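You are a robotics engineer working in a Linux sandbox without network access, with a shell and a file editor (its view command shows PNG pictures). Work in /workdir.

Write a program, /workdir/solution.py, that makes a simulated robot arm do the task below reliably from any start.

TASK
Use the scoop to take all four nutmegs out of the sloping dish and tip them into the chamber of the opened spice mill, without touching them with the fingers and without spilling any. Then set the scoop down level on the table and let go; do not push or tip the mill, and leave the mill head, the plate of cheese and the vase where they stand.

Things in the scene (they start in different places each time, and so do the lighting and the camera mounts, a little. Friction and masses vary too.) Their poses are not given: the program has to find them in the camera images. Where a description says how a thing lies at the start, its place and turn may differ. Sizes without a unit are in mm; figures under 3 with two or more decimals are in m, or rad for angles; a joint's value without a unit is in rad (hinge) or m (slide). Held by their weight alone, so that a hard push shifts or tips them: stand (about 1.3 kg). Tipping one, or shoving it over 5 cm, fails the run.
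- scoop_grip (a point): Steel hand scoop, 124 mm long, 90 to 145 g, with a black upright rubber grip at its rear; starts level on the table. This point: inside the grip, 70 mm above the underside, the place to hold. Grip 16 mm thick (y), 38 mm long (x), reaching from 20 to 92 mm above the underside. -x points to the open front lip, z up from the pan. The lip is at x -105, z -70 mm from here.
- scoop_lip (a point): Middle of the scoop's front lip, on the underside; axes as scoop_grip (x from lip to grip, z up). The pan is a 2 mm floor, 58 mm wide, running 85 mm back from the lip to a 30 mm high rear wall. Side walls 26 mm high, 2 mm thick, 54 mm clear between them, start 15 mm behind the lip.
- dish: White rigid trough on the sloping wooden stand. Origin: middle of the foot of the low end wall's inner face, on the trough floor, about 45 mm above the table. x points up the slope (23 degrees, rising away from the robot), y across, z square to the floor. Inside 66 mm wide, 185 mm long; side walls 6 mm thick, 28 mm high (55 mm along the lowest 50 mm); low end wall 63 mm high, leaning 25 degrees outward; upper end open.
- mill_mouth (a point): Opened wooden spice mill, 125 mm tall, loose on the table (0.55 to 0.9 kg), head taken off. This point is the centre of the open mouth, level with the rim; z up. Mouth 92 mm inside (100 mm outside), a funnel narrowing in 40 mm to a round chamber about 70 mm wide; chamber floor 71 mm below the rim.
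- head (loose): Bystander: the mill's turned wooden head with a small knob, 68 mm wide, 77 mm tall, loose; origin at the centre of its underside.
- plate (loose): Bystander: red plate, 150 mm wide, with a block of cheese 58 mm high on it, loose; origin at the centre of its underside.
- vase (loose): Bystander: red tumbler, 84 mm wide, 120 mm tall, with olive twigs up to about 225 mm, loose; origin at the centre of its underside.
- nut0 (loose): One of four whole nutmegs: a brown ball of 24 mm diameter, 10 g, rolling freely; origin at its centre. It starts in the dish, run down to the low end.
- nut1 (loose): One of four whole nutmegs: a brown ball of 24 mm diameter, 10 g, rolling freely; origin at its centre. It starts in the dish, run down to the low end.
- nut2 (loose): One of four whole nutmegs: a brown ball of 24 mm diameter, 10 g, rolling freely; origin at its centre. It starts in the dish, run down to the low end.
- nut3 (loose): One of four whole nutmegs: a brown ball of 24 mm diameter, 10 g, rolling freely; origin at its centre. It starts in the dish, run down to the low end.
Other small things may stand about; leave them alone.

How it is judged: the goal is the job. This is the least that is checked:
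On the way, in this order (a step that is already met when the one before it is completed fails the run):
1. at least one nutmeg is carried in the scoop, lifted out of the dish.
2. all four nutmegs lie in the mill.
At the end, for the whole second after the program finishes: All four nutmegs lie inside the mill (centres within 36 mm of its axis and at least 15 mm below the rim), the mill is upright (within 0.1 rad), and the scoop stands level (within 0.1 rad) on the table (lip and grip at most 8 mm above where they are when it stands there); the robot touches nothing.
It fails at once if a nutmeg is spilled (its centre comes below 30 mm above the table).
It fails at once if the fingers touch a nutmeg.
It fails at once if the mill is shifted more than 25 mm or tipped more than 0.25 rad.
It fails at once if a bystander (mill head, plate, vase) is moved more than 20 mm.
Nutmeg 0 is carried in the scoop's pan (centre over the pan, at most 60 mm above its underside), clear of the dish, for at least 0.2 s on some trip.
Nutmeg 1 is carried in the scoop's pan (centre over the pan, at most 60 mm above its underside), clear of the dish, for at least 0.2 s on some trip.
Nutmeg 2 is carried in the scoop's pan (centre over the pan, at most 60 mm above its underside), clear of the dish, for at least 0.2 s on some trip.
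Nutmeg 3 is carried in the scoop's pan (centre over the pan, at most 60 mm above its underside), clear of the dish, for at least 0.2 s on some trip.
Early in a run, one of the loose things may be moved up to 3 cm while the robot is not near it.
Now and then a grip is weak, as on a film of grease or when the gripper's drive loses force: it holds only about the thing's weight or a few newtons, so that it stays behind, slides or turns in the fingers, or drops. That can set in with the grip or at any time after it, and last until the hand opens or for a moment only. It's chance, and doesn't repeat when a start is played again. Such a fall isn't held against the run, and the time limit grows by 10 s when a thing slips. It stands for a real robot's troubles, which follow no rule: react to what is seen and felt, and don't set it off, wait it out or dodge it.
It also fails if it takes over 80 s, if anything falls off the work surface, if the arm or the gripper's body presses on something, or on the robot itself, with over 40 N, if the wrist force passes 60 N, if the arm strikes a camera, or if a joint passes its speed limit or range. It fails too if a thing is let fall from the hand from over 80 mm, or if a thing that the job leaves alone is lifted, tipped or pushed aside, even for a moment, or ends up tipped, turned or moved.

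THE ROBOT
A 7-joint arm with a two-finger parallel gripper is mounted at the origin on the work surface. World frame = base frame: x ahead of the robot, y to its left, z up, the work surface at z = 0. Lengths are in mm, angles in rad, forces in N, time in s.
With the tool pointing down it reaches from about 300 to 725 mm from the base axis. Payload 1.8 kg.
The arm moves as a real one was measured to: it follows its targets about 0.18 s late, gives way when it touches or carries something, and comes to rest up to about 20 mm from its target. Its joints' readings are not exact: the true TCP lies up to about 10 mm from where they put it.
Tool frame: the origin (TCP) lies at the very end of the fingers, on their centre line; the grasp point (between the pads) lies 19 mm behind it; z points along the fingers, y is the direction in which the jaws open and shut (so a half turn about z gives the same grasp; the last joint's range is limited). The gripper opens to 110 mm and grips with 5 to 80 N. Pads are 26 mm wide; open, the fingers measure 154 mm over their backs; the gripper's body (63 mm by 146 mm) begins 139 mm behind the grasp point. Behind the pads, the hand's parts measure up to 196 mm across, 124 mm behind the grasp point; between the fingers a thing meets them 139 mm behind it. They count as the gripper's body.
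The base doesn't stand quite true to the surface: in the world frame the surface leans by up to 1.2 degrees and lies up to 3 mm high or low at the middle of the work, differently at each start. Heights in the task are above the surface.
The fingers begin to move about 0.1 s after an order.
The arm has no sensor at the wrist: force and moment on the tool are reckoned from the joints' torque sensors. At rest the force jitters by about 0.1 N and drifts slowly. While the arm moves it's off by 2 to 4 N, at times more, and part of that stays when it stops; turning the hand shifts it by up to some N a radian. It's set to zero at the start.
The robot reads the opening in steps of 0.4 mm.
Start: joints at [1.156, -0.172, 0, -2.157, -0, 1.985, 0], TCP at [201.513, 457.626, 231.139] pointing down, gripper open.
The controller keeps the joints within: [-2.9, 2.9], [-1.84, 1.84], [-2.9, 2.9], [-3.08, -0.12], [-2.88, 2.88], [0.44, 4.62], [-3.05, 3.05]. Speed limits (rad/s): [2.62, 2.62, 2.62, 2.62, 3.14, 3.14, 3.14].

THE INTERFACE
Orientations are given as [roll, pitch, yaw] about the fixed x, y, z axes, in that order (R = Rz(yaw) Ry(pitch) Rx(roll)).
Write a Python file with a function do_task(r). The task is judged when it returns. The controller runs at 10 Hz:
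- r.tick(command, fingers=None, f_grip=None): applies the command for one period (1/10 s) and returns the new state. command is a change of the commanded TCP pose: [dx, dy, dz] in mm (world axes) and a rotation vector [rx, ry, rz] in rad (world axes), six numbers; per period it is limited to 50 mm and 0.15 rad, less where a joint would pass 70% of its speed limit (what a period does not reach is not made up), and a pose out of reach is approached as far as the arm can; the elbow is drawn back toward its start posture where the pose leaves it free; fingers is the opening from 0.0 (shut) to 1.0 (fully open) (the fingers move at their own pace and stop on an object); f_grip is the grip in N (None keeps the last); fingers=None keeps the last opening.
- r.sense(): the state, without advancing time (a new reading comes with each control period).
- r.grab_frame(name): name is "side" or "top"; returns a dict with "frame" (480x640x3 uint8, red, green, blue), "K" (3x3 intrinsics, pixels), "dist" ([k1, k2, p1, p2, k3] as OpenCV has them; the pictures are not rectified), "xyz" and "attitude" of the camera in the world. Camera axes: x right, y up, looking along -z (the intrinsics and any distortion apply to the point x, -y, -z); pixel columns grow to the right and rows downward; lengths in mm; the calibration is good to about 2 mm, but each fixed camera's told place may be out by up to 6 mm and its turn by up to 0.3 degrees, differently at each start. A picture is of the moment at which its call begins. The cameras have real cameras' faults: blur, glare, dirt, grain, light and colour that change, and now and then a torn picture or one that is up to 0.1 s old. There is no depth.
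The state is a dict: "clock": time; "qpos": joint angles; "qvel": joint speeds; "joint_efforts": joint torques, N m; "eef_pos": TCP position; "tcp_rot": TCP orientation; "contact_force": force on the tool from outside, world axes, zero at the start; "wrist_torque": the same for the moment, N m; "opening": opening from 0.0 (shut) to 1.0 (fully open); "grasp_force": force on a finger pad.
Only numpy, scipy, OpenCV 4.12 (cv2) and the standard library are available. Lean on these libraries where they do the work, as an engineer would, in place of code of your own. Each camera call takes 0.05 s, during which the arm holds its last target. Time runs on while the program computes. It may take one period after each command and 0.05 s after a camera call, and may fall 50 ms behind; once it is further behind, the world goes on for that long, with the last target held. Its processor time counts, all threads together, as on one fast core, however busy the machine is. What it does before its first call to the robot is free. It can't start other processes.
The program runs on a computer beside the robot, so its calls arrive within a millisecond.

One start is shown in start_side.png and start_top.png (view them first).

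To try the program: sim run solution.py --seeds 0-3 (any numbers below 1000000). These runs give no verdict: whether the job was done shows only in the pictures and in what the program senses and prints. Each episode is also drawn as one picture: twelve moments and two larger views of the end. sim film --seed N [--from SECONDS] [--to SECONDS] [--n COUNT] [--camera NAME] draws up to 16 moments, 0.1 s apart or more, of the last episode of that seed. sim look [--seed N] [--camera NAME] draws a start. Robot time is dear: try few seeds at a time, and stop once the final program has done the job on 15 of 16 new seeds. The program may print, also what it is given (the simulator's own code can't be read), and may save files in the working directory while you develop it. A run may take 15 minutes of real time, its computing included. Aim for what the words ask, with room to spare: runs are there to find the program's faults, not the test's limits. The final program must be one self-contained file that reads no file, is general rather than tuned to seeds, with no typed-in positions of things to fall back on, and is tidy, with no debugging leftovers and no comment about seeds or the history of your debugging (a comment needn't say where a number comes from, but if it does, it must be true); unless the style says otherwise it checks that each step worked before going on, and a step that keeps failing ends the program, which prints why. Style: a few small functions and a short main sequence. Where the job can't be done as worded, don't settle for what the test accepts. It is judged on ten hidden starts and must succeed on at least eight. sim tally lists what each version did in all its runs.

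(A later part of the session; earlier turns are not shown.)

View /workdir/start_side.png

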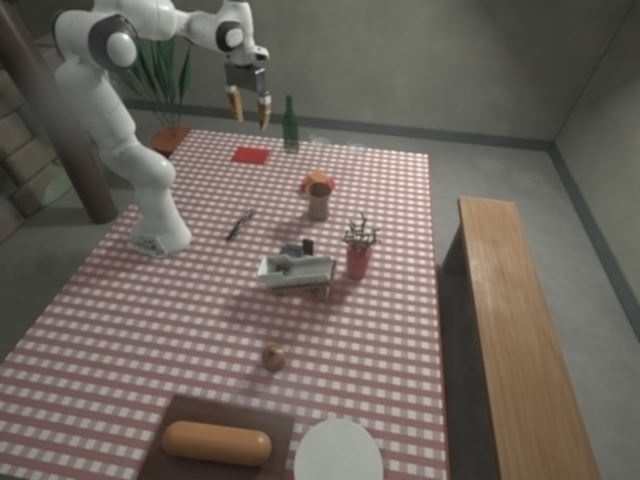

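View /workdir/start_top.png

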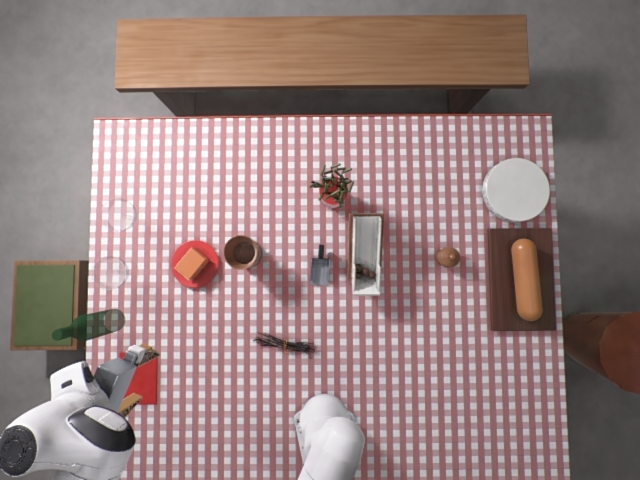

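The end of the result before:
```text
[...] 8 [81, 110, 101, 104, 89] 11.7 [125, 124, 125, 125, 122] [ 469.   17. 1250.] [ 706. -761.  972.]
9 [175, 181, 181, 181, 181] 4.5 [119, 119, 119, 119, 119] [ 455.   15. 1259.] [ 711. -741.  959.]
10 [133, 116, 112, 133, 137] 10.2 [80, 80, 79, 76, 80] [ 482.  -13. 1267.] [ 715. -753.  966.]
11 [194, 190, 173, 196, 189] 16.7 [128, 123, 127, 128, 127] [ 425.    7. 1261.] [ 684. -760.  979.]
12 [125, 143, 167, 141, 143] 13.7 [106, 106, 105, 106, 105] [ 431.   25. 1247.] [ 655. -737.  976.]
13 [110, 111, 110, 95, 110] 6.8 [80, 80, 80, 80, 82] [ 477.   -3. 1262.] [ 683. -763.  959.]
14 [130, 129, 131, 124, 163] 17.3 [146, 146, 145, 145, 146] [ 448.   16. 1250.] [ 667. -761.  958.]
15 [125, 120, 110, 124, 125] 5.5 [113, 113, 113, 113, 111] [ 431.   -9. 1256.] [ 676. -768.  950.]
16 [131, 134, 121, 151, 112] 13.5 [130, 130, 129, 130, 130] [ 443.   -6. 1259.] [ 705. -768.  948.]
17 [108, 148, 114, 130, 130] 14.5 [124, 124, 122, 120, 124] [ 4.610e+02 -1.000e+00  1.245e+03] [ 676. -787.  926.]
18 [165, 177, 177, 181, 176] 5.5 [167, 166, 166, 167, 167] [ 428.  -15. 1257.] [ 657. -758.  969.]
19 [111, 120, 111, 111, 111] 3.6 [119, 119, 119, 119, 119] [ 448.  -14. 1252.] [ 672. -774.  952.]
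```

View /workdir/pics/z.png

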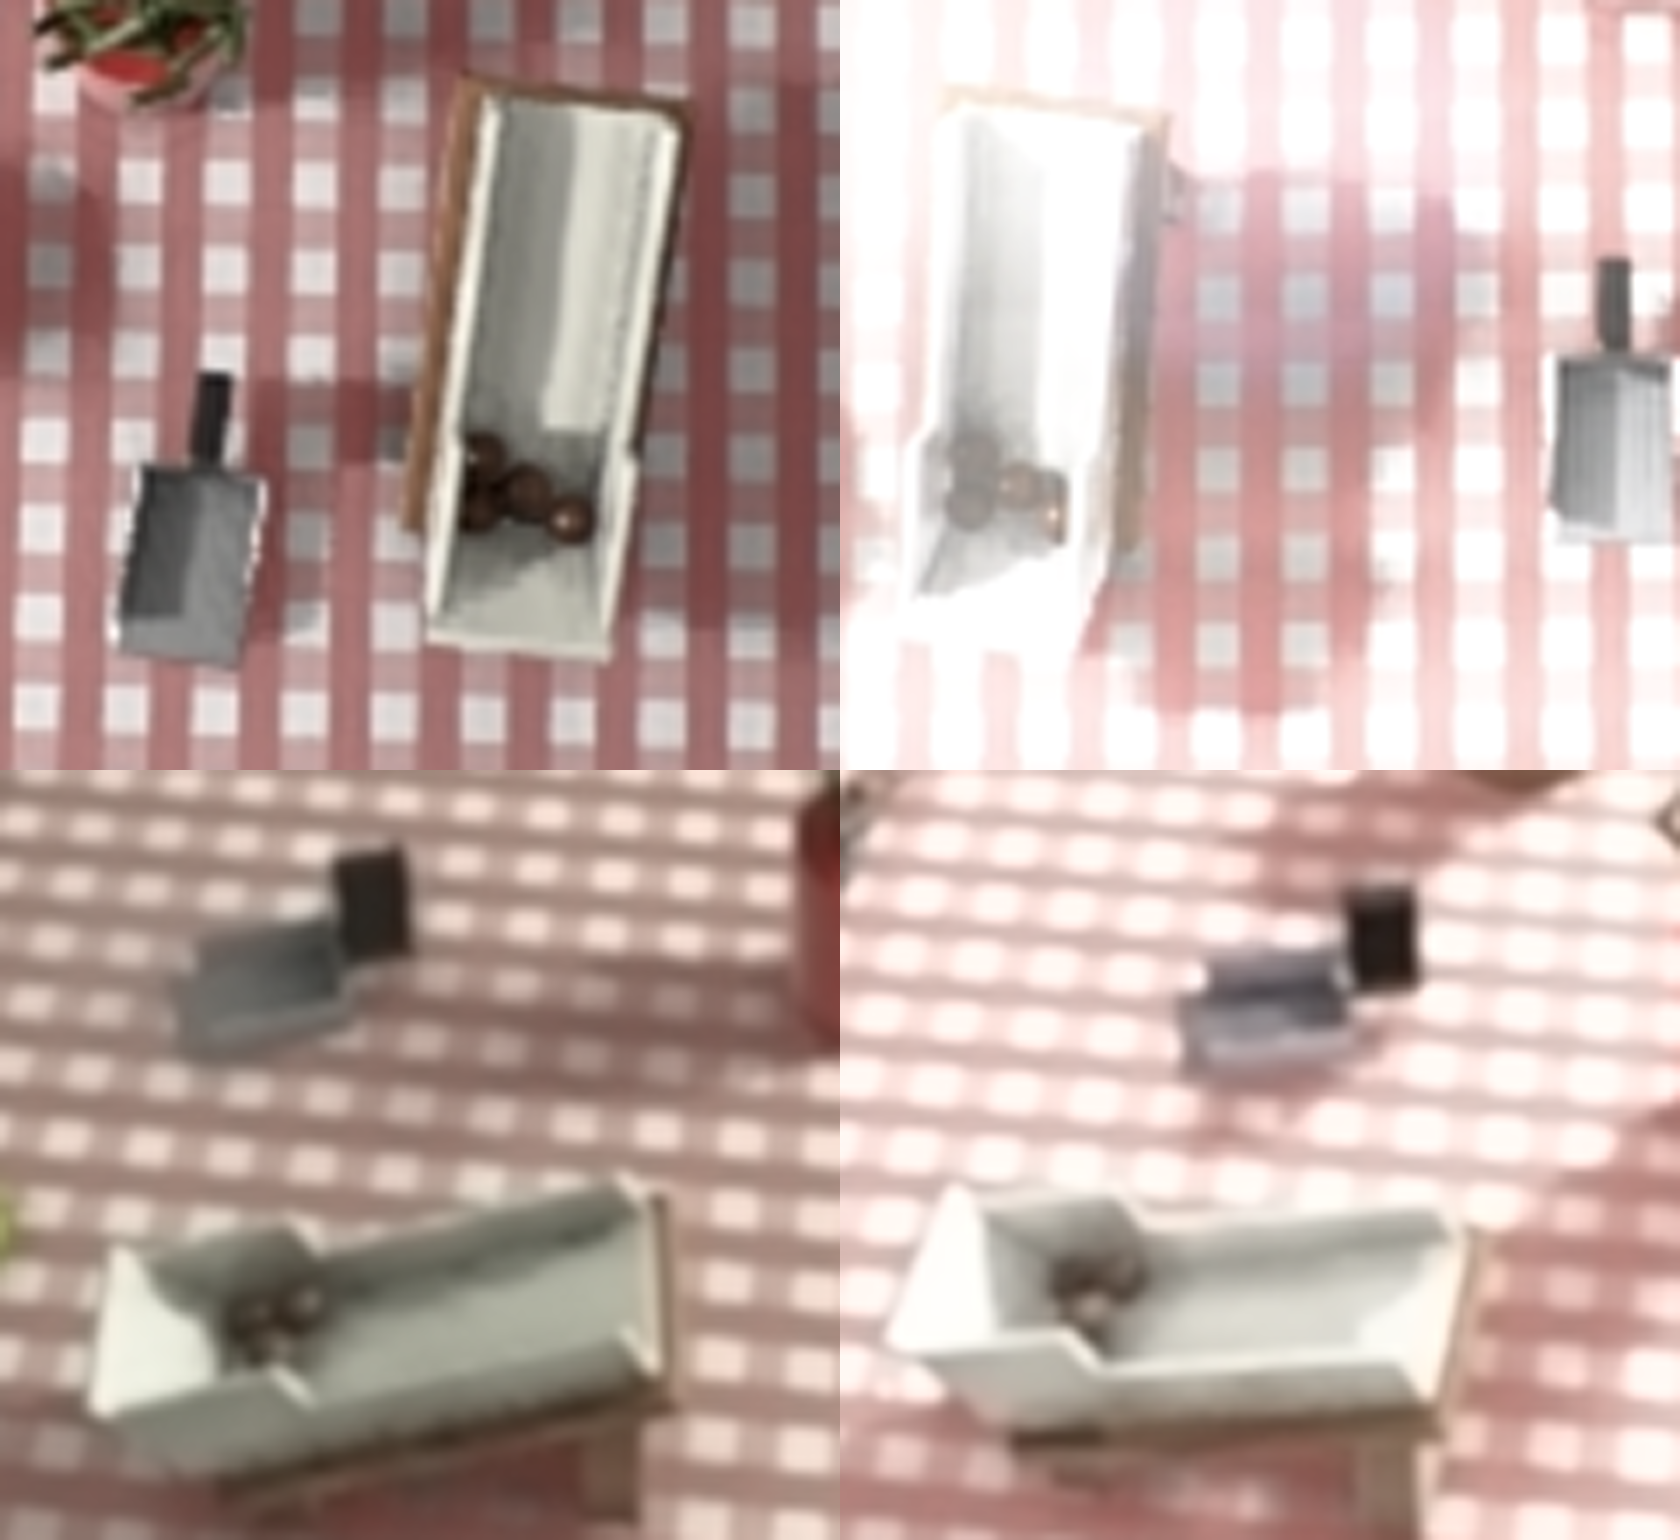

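```bash
cd /workdir; cat > feat.py <<'E'
import pickle,cv2,numpy as np
rows=[]
for s in (0,4,5,9,11,13):
    d=pickle.load(open(f'data/s{s}.pkl','rb'))
    fr=sorted([f['frame'] for f in d['top']],key=lambda f:f.mean())
    im=fr[0][150:350,160:480].astype(np.float32)
    L=np.log(im+10)
    red=L[...,0]-L[...,1]; yel=L[...,1]-L[...,2]
    n=lambda a,k:cv2.cvtColor(np.clip(128+k*(a-np.median(a)),0,255).astype(np.uint8),cv2.COLOR_GRAY2BGR)
    rows.append(np.hstack([im[...,::-1].astype(np.uint8),n(red,400),n(yel,400),n(L[...,0],120)]))
cv2.imwrite('pics/z.png',cv2.resize(np.vstack(rows),None,fx=1.4,fy=1.4))
E
python3 feat.py
```

View /workdir/pics/z.png

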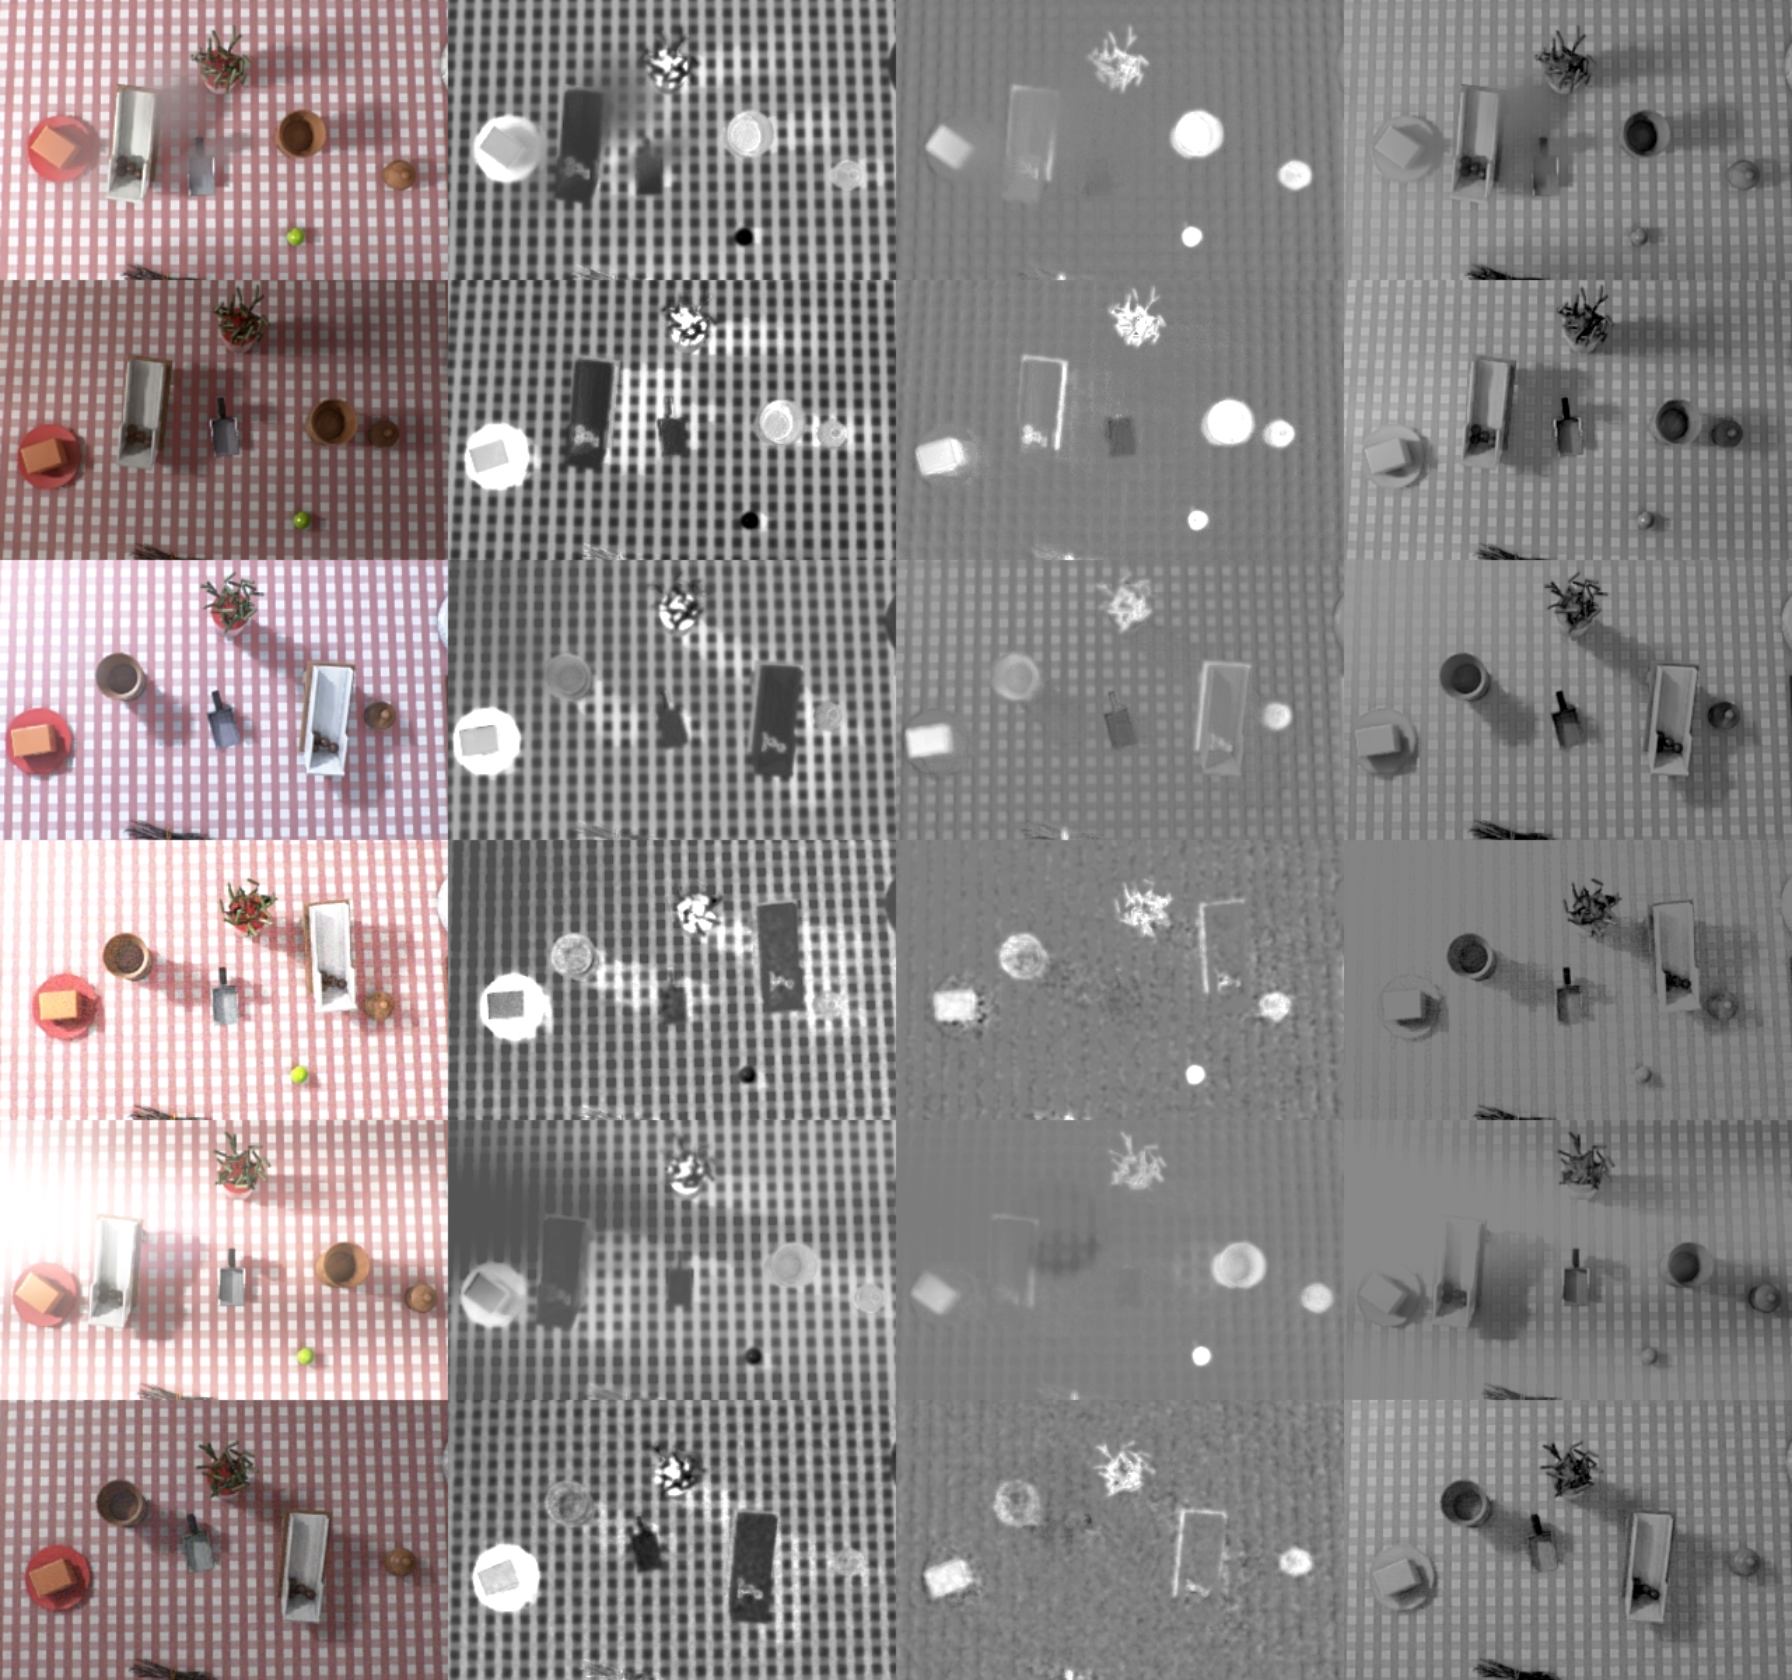

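```bash
cd /workdir; cat > vis.py <<'E'
import cv2
import numpy as np
from scipy.optimize import minimize
from scipy.spatial.transform import Rotation as Rot

cv2.setNumThreads(1)
SLOPE = np.radians(23)
ZOOM = 3


def pose(xyz=(0, 0, 0), yaw=0.0, pitch=0.0):
    """4x4 transform; a positive pitch raises the frame's x axis."""
    c, s, cp, sp = np.cos(yaw), np.sin(yaw), np.cos(pitch), np.sin(pitch)
    return np.array([[c * cp, -s, -c * sp, xyz[0]], [s * cp, c, -s * sp, xyz[1]], [sp, 0, cp, xyz[2]], [0, 0, 0, 1.0]])


def apply(T, points):
    return np.asarray(points, float) @ T[:3, :3].T + T[:3, 3]


def slab(outline, y0, y1):
    """Faces of an anticlockwise x-z outline drawn out from y0 to y1."""
    a, b = ([(x, y, z) for x, z in outline] for y in (y0, y1))
    return [a, b[::-1]] + [[a[i], a[i - 1], b[i - 1], b[i]] for i in range(len(a))]


def box(x0, x1, y0, y1, z0, z1):
    return slab([(x0, z0), (x1, z0), (x1, z1), (x0, z1)], y0, y1)


def ring(radius, z):
    return [(radius * np.cos(a), radius * np.sin(a), z) for a in np.linspace(0, 2 * np.pi, 24, endpoint=False)]


WOOD, WHITE, STEEL, BLACK, NUT = (-.4, .2, .3), (.1, -.3, 0), (-.4, -.3, 0), (-1.2, -.2, 0), (-1, 0, .1)
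DISH_WALL = [(-6, -6), (185, -6), (185, 28), (50, 28), (50, 55), (-33, 55)]
DISH = [(WOOD, box(-10, 195, -48, 48, -18, -6)),
        (WHITE, box(0, 185, -33, 33, -6, 0)),
        (WHITE, slab([(-6, -3), (0, 0), (-29.4, 63), (-35, 60.5)], -39, 39)),
        (NUT, [[(2, -33, 12), (22, -33, 12), (42, 33, 12), (2, 33, 12)]]),
        (WHITE, slab(DISH_WALL, 33, 39)), (WHITE, slab(DISH_WALL, -39, -33))]
SCOOP = [(STEEL, box(0, 85, -29, 29, 0, 2)), (STEEL, box(15, 85, 27, 29, 0, 26)), (STEEL, box(85, 87, -29, 29, 0, 30)),
         (STEEL, box(15, 85, -29, -27, 0, 26)), (BLACK, box(86, 124, -8, 8, 20, 92))]
MILL = [(WOOD, [ring(41, z) for z in range(-125, -30, 10)]), (WOOD, [ring(50, 0)]), (WOOD, [ring(46, 0)])]


class View:
    """One camera's picture as log brightness, redness and yellowness, and the camera's geometry."""

    def __init__(self, shots):
        shot = shots[0]
        self.K, self.dist, self.eye = shot["K"], shot["dist"], np.array(shot["xyz"], float)
        self.R = Rot.from_euler("xyz", shot["attitude"]).as_matrix() * [1, -1, -1]
        self.image = self.features(shots)

    @staticmethod
    def features(shots):
        mix = np.float32([[1, 0, 0], [1, -1, 0], [0, 1, -1]])
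        logs = [cv2.transform(cv2.log(s["frame"].astype(np.float32) + 10), mix) for s in shots]
        return np.median([f - f[::4, ::4].mean((0, 1)) for f in logs], 0)

    def project(self, points):
        p = (np.asarray(points, float) - self.eye) @ self.R
        x, y = p[..., 0] / p[..., 2], p[..., 1] / p[..., 2]
        k1, k2, p1, p2, k3 = self.dist
        r2 = x * x + y * y
        k = 1 + r2 * (k1 + r2 * (k2 + r2 * k3))
        u, v = x * k + 2 * p1 * x * y + p2 * (r2 + 2 * x * x), y * k + p1 * (r2 + 2 * y * y) + 2 * p2 * x * y
        return np.stack([u, v], -1) * self.K.diagonal()[:2] + self.K[:2, 2]

    def on_plane(self, pixels, z):
        xy = cv2.undistortPoints(np.asarray(pixels, float).reshape(-1, 1, 2), self.K, self.dist)[:, 0]
        rays = np.c_[xy, np.ones(len(xy))] @ self.R.T
        return self.eye + rays * ((z - self.eye[2]) / rays[:, 2:])

    def cloth(self, centre):
        """The checked cloth as it would look with nothing on it: row and column medians around centre."""
        steps = np.arange(-240, 240, 2.0)
        grid = np.stack(np.meshgrid(centre[0] + steps, centre[1] + steps, [0.0]), -1)[:, :, 0]
        pixels = self.project(grid).astype(np.float32)
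        flat = cv2.remap(self.image, pixels, None, cv2.INTER_LINEAR)
        flat -= cv2.blur(flat, (55, 55)) - np.median(flat[::5, ::5], (0, 1))
        plain = np.median(flat[::3], 0)[None] + np.median(flat[:, ::3], 1)[:, None] - np.median(flat[::5, ::5], (0, 1))
        H = cv2.findHomography(np.stack(np.mgrid[0:240:20, 0:240:20][::-1], -1).reshape(-1, 2).astype(np.float32), pixels[::20, ::20].reshape(-1, 2))[0]
        return cv2.warpPerspective(plain, H, (640, 480), borderMode=cv2.BORDER_REPLICATE)


def facing(model, T, view):
    """The model's faces that are turned to the camera, with their colours, in drawing order."""
    faces = [(colour, np.array(f, float)) for colour, part in model for f in part]
    return [(c, f) for c, f in faces
            if np.cross(f[1] - f[0], f[2] - f[1]) @ (apply(np.linalg.inv(T), view.eye) - f[0]) > 0]


class Patch:
    """An enlarged cut of a view around a model, which scores poses of the model."""

    def __init__(self, view, background, model, T, margin=9):
        self.view = view
        self.colours, faces = zip(*facing(model, T, view))
        self.points, self.cuts = np.vstack(faces), np.cumsum([len(f) for f in faces])[:-1]
        pixels = view.project(apply(T, self.points))
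        self.corner = np.floor(pixels.min(0)) - margin
        size = (np.ceil(pixels.max(0)) + margin - self.corner).astype(int)
        M = np.c_[np.eye(2) * ZOOM, -self.corner * ZOOM]
        seen, behind = (cv2.warpAffine(im, M, tuple(size * ZOOM), borderMode=cv2.BORDER_REPLICATE) * np.float32([.4, 1, 1])
                        for im in (view.image, background))
        self.shape = seen.shape[:2]
        change = seen - behind
        change -= np.median(np.vstack([change[0], change[-1], change[:, 0], change[:, -1]]), 0)
        self.seen = seen.reshape(-1, 3).T.astype(float)
        self.gain = ((change ** 2).sum(2) - (seen ** 2).sum(2)).ravel()
        self.total = (change ** 2).sum()

    def labels(self, T):
        pixels = (self.view.project(apply(T, self.points)) - self.corner) * ZOOM * 16
        image = np.zeros(self.shape, np.uint8)
        for i, face in enumerate(np.split(pixels.round().astype(np.int32), self.cuts)):
            cv2.fillPoly(image, [face], i + 1, cv2.LINE_8, 4)
        return image

    def score(self, T):
        """Share of the difference from the background that evenly coloured faces at T explain."""
        labels = self.labels(T).ravel()
        inside = np.flatnonzero(labels)
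        labels = labels[inside]
        sums = np.array([np.bincount(labels, channel[inside], 1) for channel in self.seen])
        return (self.gain[inside].sum() + (sums ** 2 / np.maximum(np.bincount(labels, minlength=1), 1)).sum()) / self.total


def refine(patches, place, steps):
    """Parameters (around zero, first tried in the given steps) at which place(parameters) fits best, and the score."""
    n = len(steps)
    best = minimize(lambda p: -np.mean([patch.score(place(p * steps)) for patch in patches]), np.zeros(n), method="Nelder-Mead",
                    options=dict(initial_simplex=np.vstack([np.zeros(n), np.eye(n)]) - 1 / (n + 1), xatol=.05, fatol=1, maxfev=40 * n))
    return best.x * steps, -best.fun


def search(view, model, z, pitch, yaws):
    """Coarse pose of a model within the arm's reach, by matching a drawing of it."""
    smooth = cv2.GaussianBlur(cv2.morphologyEx(view.image, cv2.MORPH_OPEN, np.ones((1, 1))), (0, 0), 1.5) * np.float32([.5, 1, 1])
    low, high = np.sort(view.project([(250, -480, 0), (800, 480, 0)]), 0).astype(int)
    area = smooth[low[1]:high[1], low[0]:high[0]]
    area = area - cv2.blur(area, (101, 101))
    found = []
    for yaw in yaws:
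        T = pose((500, 0, z), yaw, pitch)
        patch = Patch(view, view.image, model, T, 5)
        drawing = np.float32([(0, 0, 0), *patch.colours])[patch.labels(T)[::ZOOM, ::ZOOM]] * np.float32([.5, 1, 1])
        _, match, _, at = cv2.minMaxLoc(cv2.matchTemplate(area, cv2.GaussianBlur(drawing, (0, 0), 1.5), cv2.TM_CCOEFF_NORMED))
        found.append((match, yaw, view.on_plane(view.project(T[:3, 3]) - patch.corner + low + at, z)[0]))
    return max(found, key=lambda f: f[0])


def fit(view, model, xyz, yaw, pitch):
    background = view.cloth(xyz)
    for steps in ([8, 8, .08], [3, 3, .03]):
        patch = Patch(view, background, model, pose(xyz, yaw, pitch))
        p, score = refine([patch], lambda p: pose(xyz + [p[0], p[1], 0], yaw + p[2], pitch), np.array(steps))
        xyz, yaw = xyz + [p[0], p[1], 0], yaw + p[2]
    return xyz, yaw, score
E
cat > tv.py <<'E'
from vis import *
import pickle,time,sys
np.set_printoptions(precision=1,suppress=True)
def overlay(v,frame,model,T,n=100,f=4):
    c=v.project(apply(T,np.vstack([np.array(x) for _,p in model for x in p]))); c=((c.min(0)+c.max(0))/2-n/2).round()
    im=cv2.warpAffine(frame[...,::-1].copy(),np.c_[np.eye(2)*f,-c*f],(n*f,n*f),flags=cv2.INTER_CUBIC)
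    lab=np.zeros(im.shape[:2],np.uint8)
    for i,(_,x) in enumerate(facing(model,T,v)):
        cv2.fillPoly(lab,[((v.project(apply(T,x))-c)*f*16).astype(np.int32)],i+1,8,4)
    e=(lab!=np.roll(lab,1,0))|(lab!=np.roll(lab,1,1)); im[e]=im[e]*.4+np.array([0,150,0])
    return im
if __name__=='__main__':
  out={k:[] for k in 'dsmDSM'}
  for s in range(20):
    d=pickle.load(open(f'data/s{s}.pkl','rb'))
    t=time.time();top=View(d['top']);side=View(d['side']);line=f'{s} '
    for k,model,z,pitch,yaws in (('d',DISH,45,SLOPE,np.arange(-.6,.61,.1)),('s',SCOOP,0,0,np.arange(-.75,.76,.15)),('m',MILL,125,0,[0])):
        m,yaw,xyz=search(top,model,z,pitch,yaws)
        x2,y2,sc=fit(top,model,xyz,yaw,pitch)
        x3,y3,sc3=fit(side,model,x2,y2,pitch)
        line+=f'| {k} {m:.2f} {sc:.2f} {sc3:.2f} {x2[:2]} {np.degrees(y2):.1f} c{(xyz-x2)[:2]} s{(x3-x2)[:2]} {np.degrees(y3-y2):.1f}'
        out[k].append(overlay(top,d['top'][0]['frame'],model,pose(x2,y2,pitch),*((100,4) if k=='d' else (57,7))))
        out[k.upper()].append(overlay(side,d['side'][0]['frame'],model,pose(x3,y3,pitch),*((100,4) if k=='d' else (57,7))))
    print(line,round(time.time()-t,2))
  for k,v in out.items(): cv2.imwrite(f'pics/o_{k}.png',np.vstack([np.hstack(v[i:i+5]) for i in range(0,20,5)]))
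E
OMP_NUM_THREADS=1 python3 tv.py 2>&1 | grep -v -i warn
```

View /workdir/pics/o_d.png

```text
0 | d 0.60 0.55 0.44 [462.9 192.1] -9.8 c[-1.   8.9] s[ 30.5 -56. ] -27.0| s 0.71 0.53 0.40 [417.3  42.5] 1.1 c[1.5 2. ] s[-8.8  0.3] 2.5| m 0.86 0.86 0.90 [ 541.4 -166.5] 2.2 c[0.  1.1] s[-5.1 -4.6] 9.0 1.71
1 | d 0.72 0.68 0.59 [ 466.1 -233.9] 7.8 c[ 1.2 -3.4] s[  9.9 -22. ] -1.9| s 0.81 0.81 0.81 [379.3 -12.6] 20.6 c[-3.5  5.6] s[  9.1 -19. ] 7.6| m 0.69 0.54 0.51 [511.2 263.7] 0.5 c[-0.4 -8.7] s[41.1 28.6] -6.6 1.49
2 | d 0.69 0.57 0.33 [487.9 183.9] -7.2 c[-0.1  4.8] s[ 26.  -50.9] -24.9| s 0.77 0.60 0.59 [421.9  10.1] 1.9 c[  1.4 -11.2] s[-0.1 -1.2] 3.7| m 0.83 0.82 0.86 [ 605.6 -203.8] 1.7 c[-2.7  2.9] s[ 1.2 -2.4] 2.8 1.47
3 | d 0.75 0.66 0.58 [ 485.5 -216.3] 1.5 c[ 0.9 -6.5] s[  3.6 -11.1] -1.2| s 0.69 0.52 0.62 [441.5 -58.9] 18.5 c[-7.3 -0. ] s[  6.7 -14. ] 11.1| m 0.76 0.80 0.59 [578.6 137.1] 1.3 c[-2.7  1.8] s[ 3.  -4.3] 4.6 1.51
4 | d 0.62 0.53 0.44 [485.3 194.8] -7.9 c[-3.2  4.2] s[ 23.7 -44.8] -33.6| s 0.74 0.57 0.61 [458.9   4.3] 7.0 c[-0.6 -4.8] s[ 1.7 -3. ] 4.2| m 0.88 0.85 0.86 [ 529.6 -217.9] 1.2 c[-1.   2.9] s[ 2.4 -1.5] -0.2 1.7
5 | d 0.70 0.61 0.49 [ 411.4 -219.2] -4.3 c[-0.7 -5. ] s[ 15.4 -30. ] 0.9| s 0.74 0.76 0.69 [420.4 -16.6] 14.2 c[-2.8  8.5] s[-0.5 -3.5] 6.6| m 0.56 0.36 0.44 [ 476. -314.] 0.8 c[ 1.5 -1. ] s[ 10.9 -31.5] 6.5 2.03
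6 | d 0.68 0.51 0.51 [509.3 243.5] -2.8 c[-0.2  3.7] s[106.  -87.5] -38.0| s 0.73 0.71 0.51 [426.6 -57.8] -0.6 c[-2.3 12.3] s[52.   1.7] -28.4| m 0.85 0.88 0.79 [ 549.  -163.4] 0.9 c[-0.9  2.6] s[5.  4.3] -2.3 2.13
7 | d 0.72 0.65 0.51 [ 473.8 -151.5] -4.7 c[ 0.2 -7.1] s[ -0. -13.] -0.7| s 0.76 0.69 0.62 [410.   -2.5] -8.1 c[-1.3  3. ] s[-0.1  0.9] 3.9| m 0.71 0.58 0.57 [563.4 214.6] 1.4 c[ 0.4 -4.4] s[-4.1  2. ] 1.5 1.73
8 | d 0.65 0.60 0.51 [416.5 196.5] 4.4 c[-4.  6.] s[ 25.2 -43.6] -26.3| s 0.68 0.63 0.67 [385.3  39.4] -20.4 c[-0.5  8.5] s[ -2.8 -12.3] 5.1| m 0.83 0.84 0.82 [ 604.2 -228.7] 0.2 c[-2.7  3.9] s[-1.1 -7.7] 1.0 1.68
9 | d 0.71 0.59 0.59 [ 521.5 -237.8] 4.7 c[ 0.1 -2.9] s[ -7.4 -12.6] -1.1| s 0.73 0.54 0.77 [443.5  -1.3] 2.0 c[-4.3  3. ] s[-9.8 -9.4] 7.2| m 0.69 0.71 0.40 [593.1 205.2] -0.1 c[2.8 2.5] s[-16.7  -5.8] 8.3 1.53
10 | d 0.66 0.39 0.48 [453.7 193. ] -6.8 c[-2.4  5.6] s[ 44.9 -56.6] -33.3| s 0.76 0.65 0.59 [468.6  16.2] 11.3 c[-1.5  8.8] s[-3.4  8.4] 5.0| m 0.85 0.86 0.82 [ 565.  -229.1] -0.9 c[-0.9  5.2] s[-1.5  4.6] 1.9 1.73
11 | d 0.53 0.35 0.41 [437.1 249. ] -7.2 c[ 2.3 15.2] s[ 33.7 -42. ] -31.1| s 0.74 0.55 0.75 [427.8  -1.4] -0.5 c[-4.8 -1.2] s[ 9.3 -5.2] 3.6| m 0.71 0.80 0.90 [ 511.  -238.8] 1.1 c[-0.9  3. ] s[ 8.1 -3.2] -1.6 1.61
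12 | d 0.75 0.53 0.54 [ 493.4 -147.9] -5.5 c[ 1.2 -6.3] s[ -4.9 -16.9] 0.0| s 0.74 0.63 0.71 [420.7  86.3] -15.3 c[-0.3  5.1] s[-6.3  2.6] 2.7| m 0.76 0.67 0.44 [554.9 246.8] 0.0 c[ 1.4 -4.8] s[-23.3  -5.5] 9.6 1.63
13 | d 0.77 0.65 0.55 [ 407.7 -161.1] -4.1 c[-2.2 -4.7] s[ -3.3 -14.5] 0.2| s 0.73 0.64 0.67 [463.1  54.8] 10.0 c[ 2.  -6.2] s[ -5.  -16.4] 12.0| m 0.56 0.44 0.48 [668.5  -5. ] -0.3 c[1.6 6.1] s[-17.4  15.8] 3.8 1.66
14 | d 0.76 0.59 0.56 [ 512.  -182.1] 6.7 c[ 1.7 -6.4] s[  7.  -28.2] 1.5| s 0.75 0.60 0.63 [464.9  39.3] 8.2 c[-4.1 -1.9] s[  3.3 -23.4] 10.7| m 0.63 0.75 0.41 [586.1 221.1] -1.8 c[-1.5  0.8] s[ -5.3 -14.6] 7.6 1.92
15 | d 0.64 0.51 0.48 [524.4 171.3] -7.3 c[0.9 9.9] s[  10.7 -111.9] -8.7| s 0.73 0.58 0.60 [453.2   0.1] 6.3 c[-1.2 -4. ] s[  2.  -13.6] 8.0| m 0.83 0.82 0.82 [ 598.7 -220.2] -0.7 c[-2.   3.3] s[ 0.9 -8.8] 6.3 2.27
16 | d 0.71 0.56 0.52 [ 493.  -203.8] -2.7 c[ -0.9 -12.7] s[ 11.2 -25.9] 2.3| s 0.78 0.65 0.79 [381.4  31.2] -0.9 c[-5.   0.2] s[ 3.9 -0.8] 3.0| m 0.77 0.78 0.46 [572.8 171.7] -1.5 c[ 1.2 -0.6] s[4.2 1.4] 2.0 2.01
17 | d 0.69 0.54 0.33 [422. 173.] -2.8 c[-1.8  3.3] s[ 39.8 -52.8] -26.5| s 0.73 0.68 0.49 [411.2 -16. ] 21.4 c[-2.8  5. ] s[ 2.2 -7. ] 4.1| m 0.82 0.86 0.81 [ 515.4 -184.1] 0.8 c[-0.8  4.4] s[  5.8 -12.9] -0.3 1.73
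18 | d 0.74 0.57 0.52 [ 479.8 -158.7] -7.3 c[-0.7 -8.5] s[  2.1 -11.1] 1.5| s 0.67 0.53 0.64 [453.2  17.3] 20.8 c[-5.2  7.1] s[-4.9  9.1] 3.2| m 0.81 0.79 0.54 [559.3 200.5] 0.2 c[-2.2 -5.9] s[-39.4  99. ] -4.2 1.78
19 | d 0.73 0.62 0.47 [ 464.  -167.4] -7.5 c[-3.4 -7.7] s[ 1.3 -9.1] -1.1| s 0.76 0.58 0.68 [401.   -0.8] 8.5 c[-5.7  0.4] s[  0.4 -19.2] 8.7| m 0.77 0.76 0.53 [554.  179.5] -2.1 c[-2.5  0.5] s[-6.7 -0.6] 3.9 1.68
```

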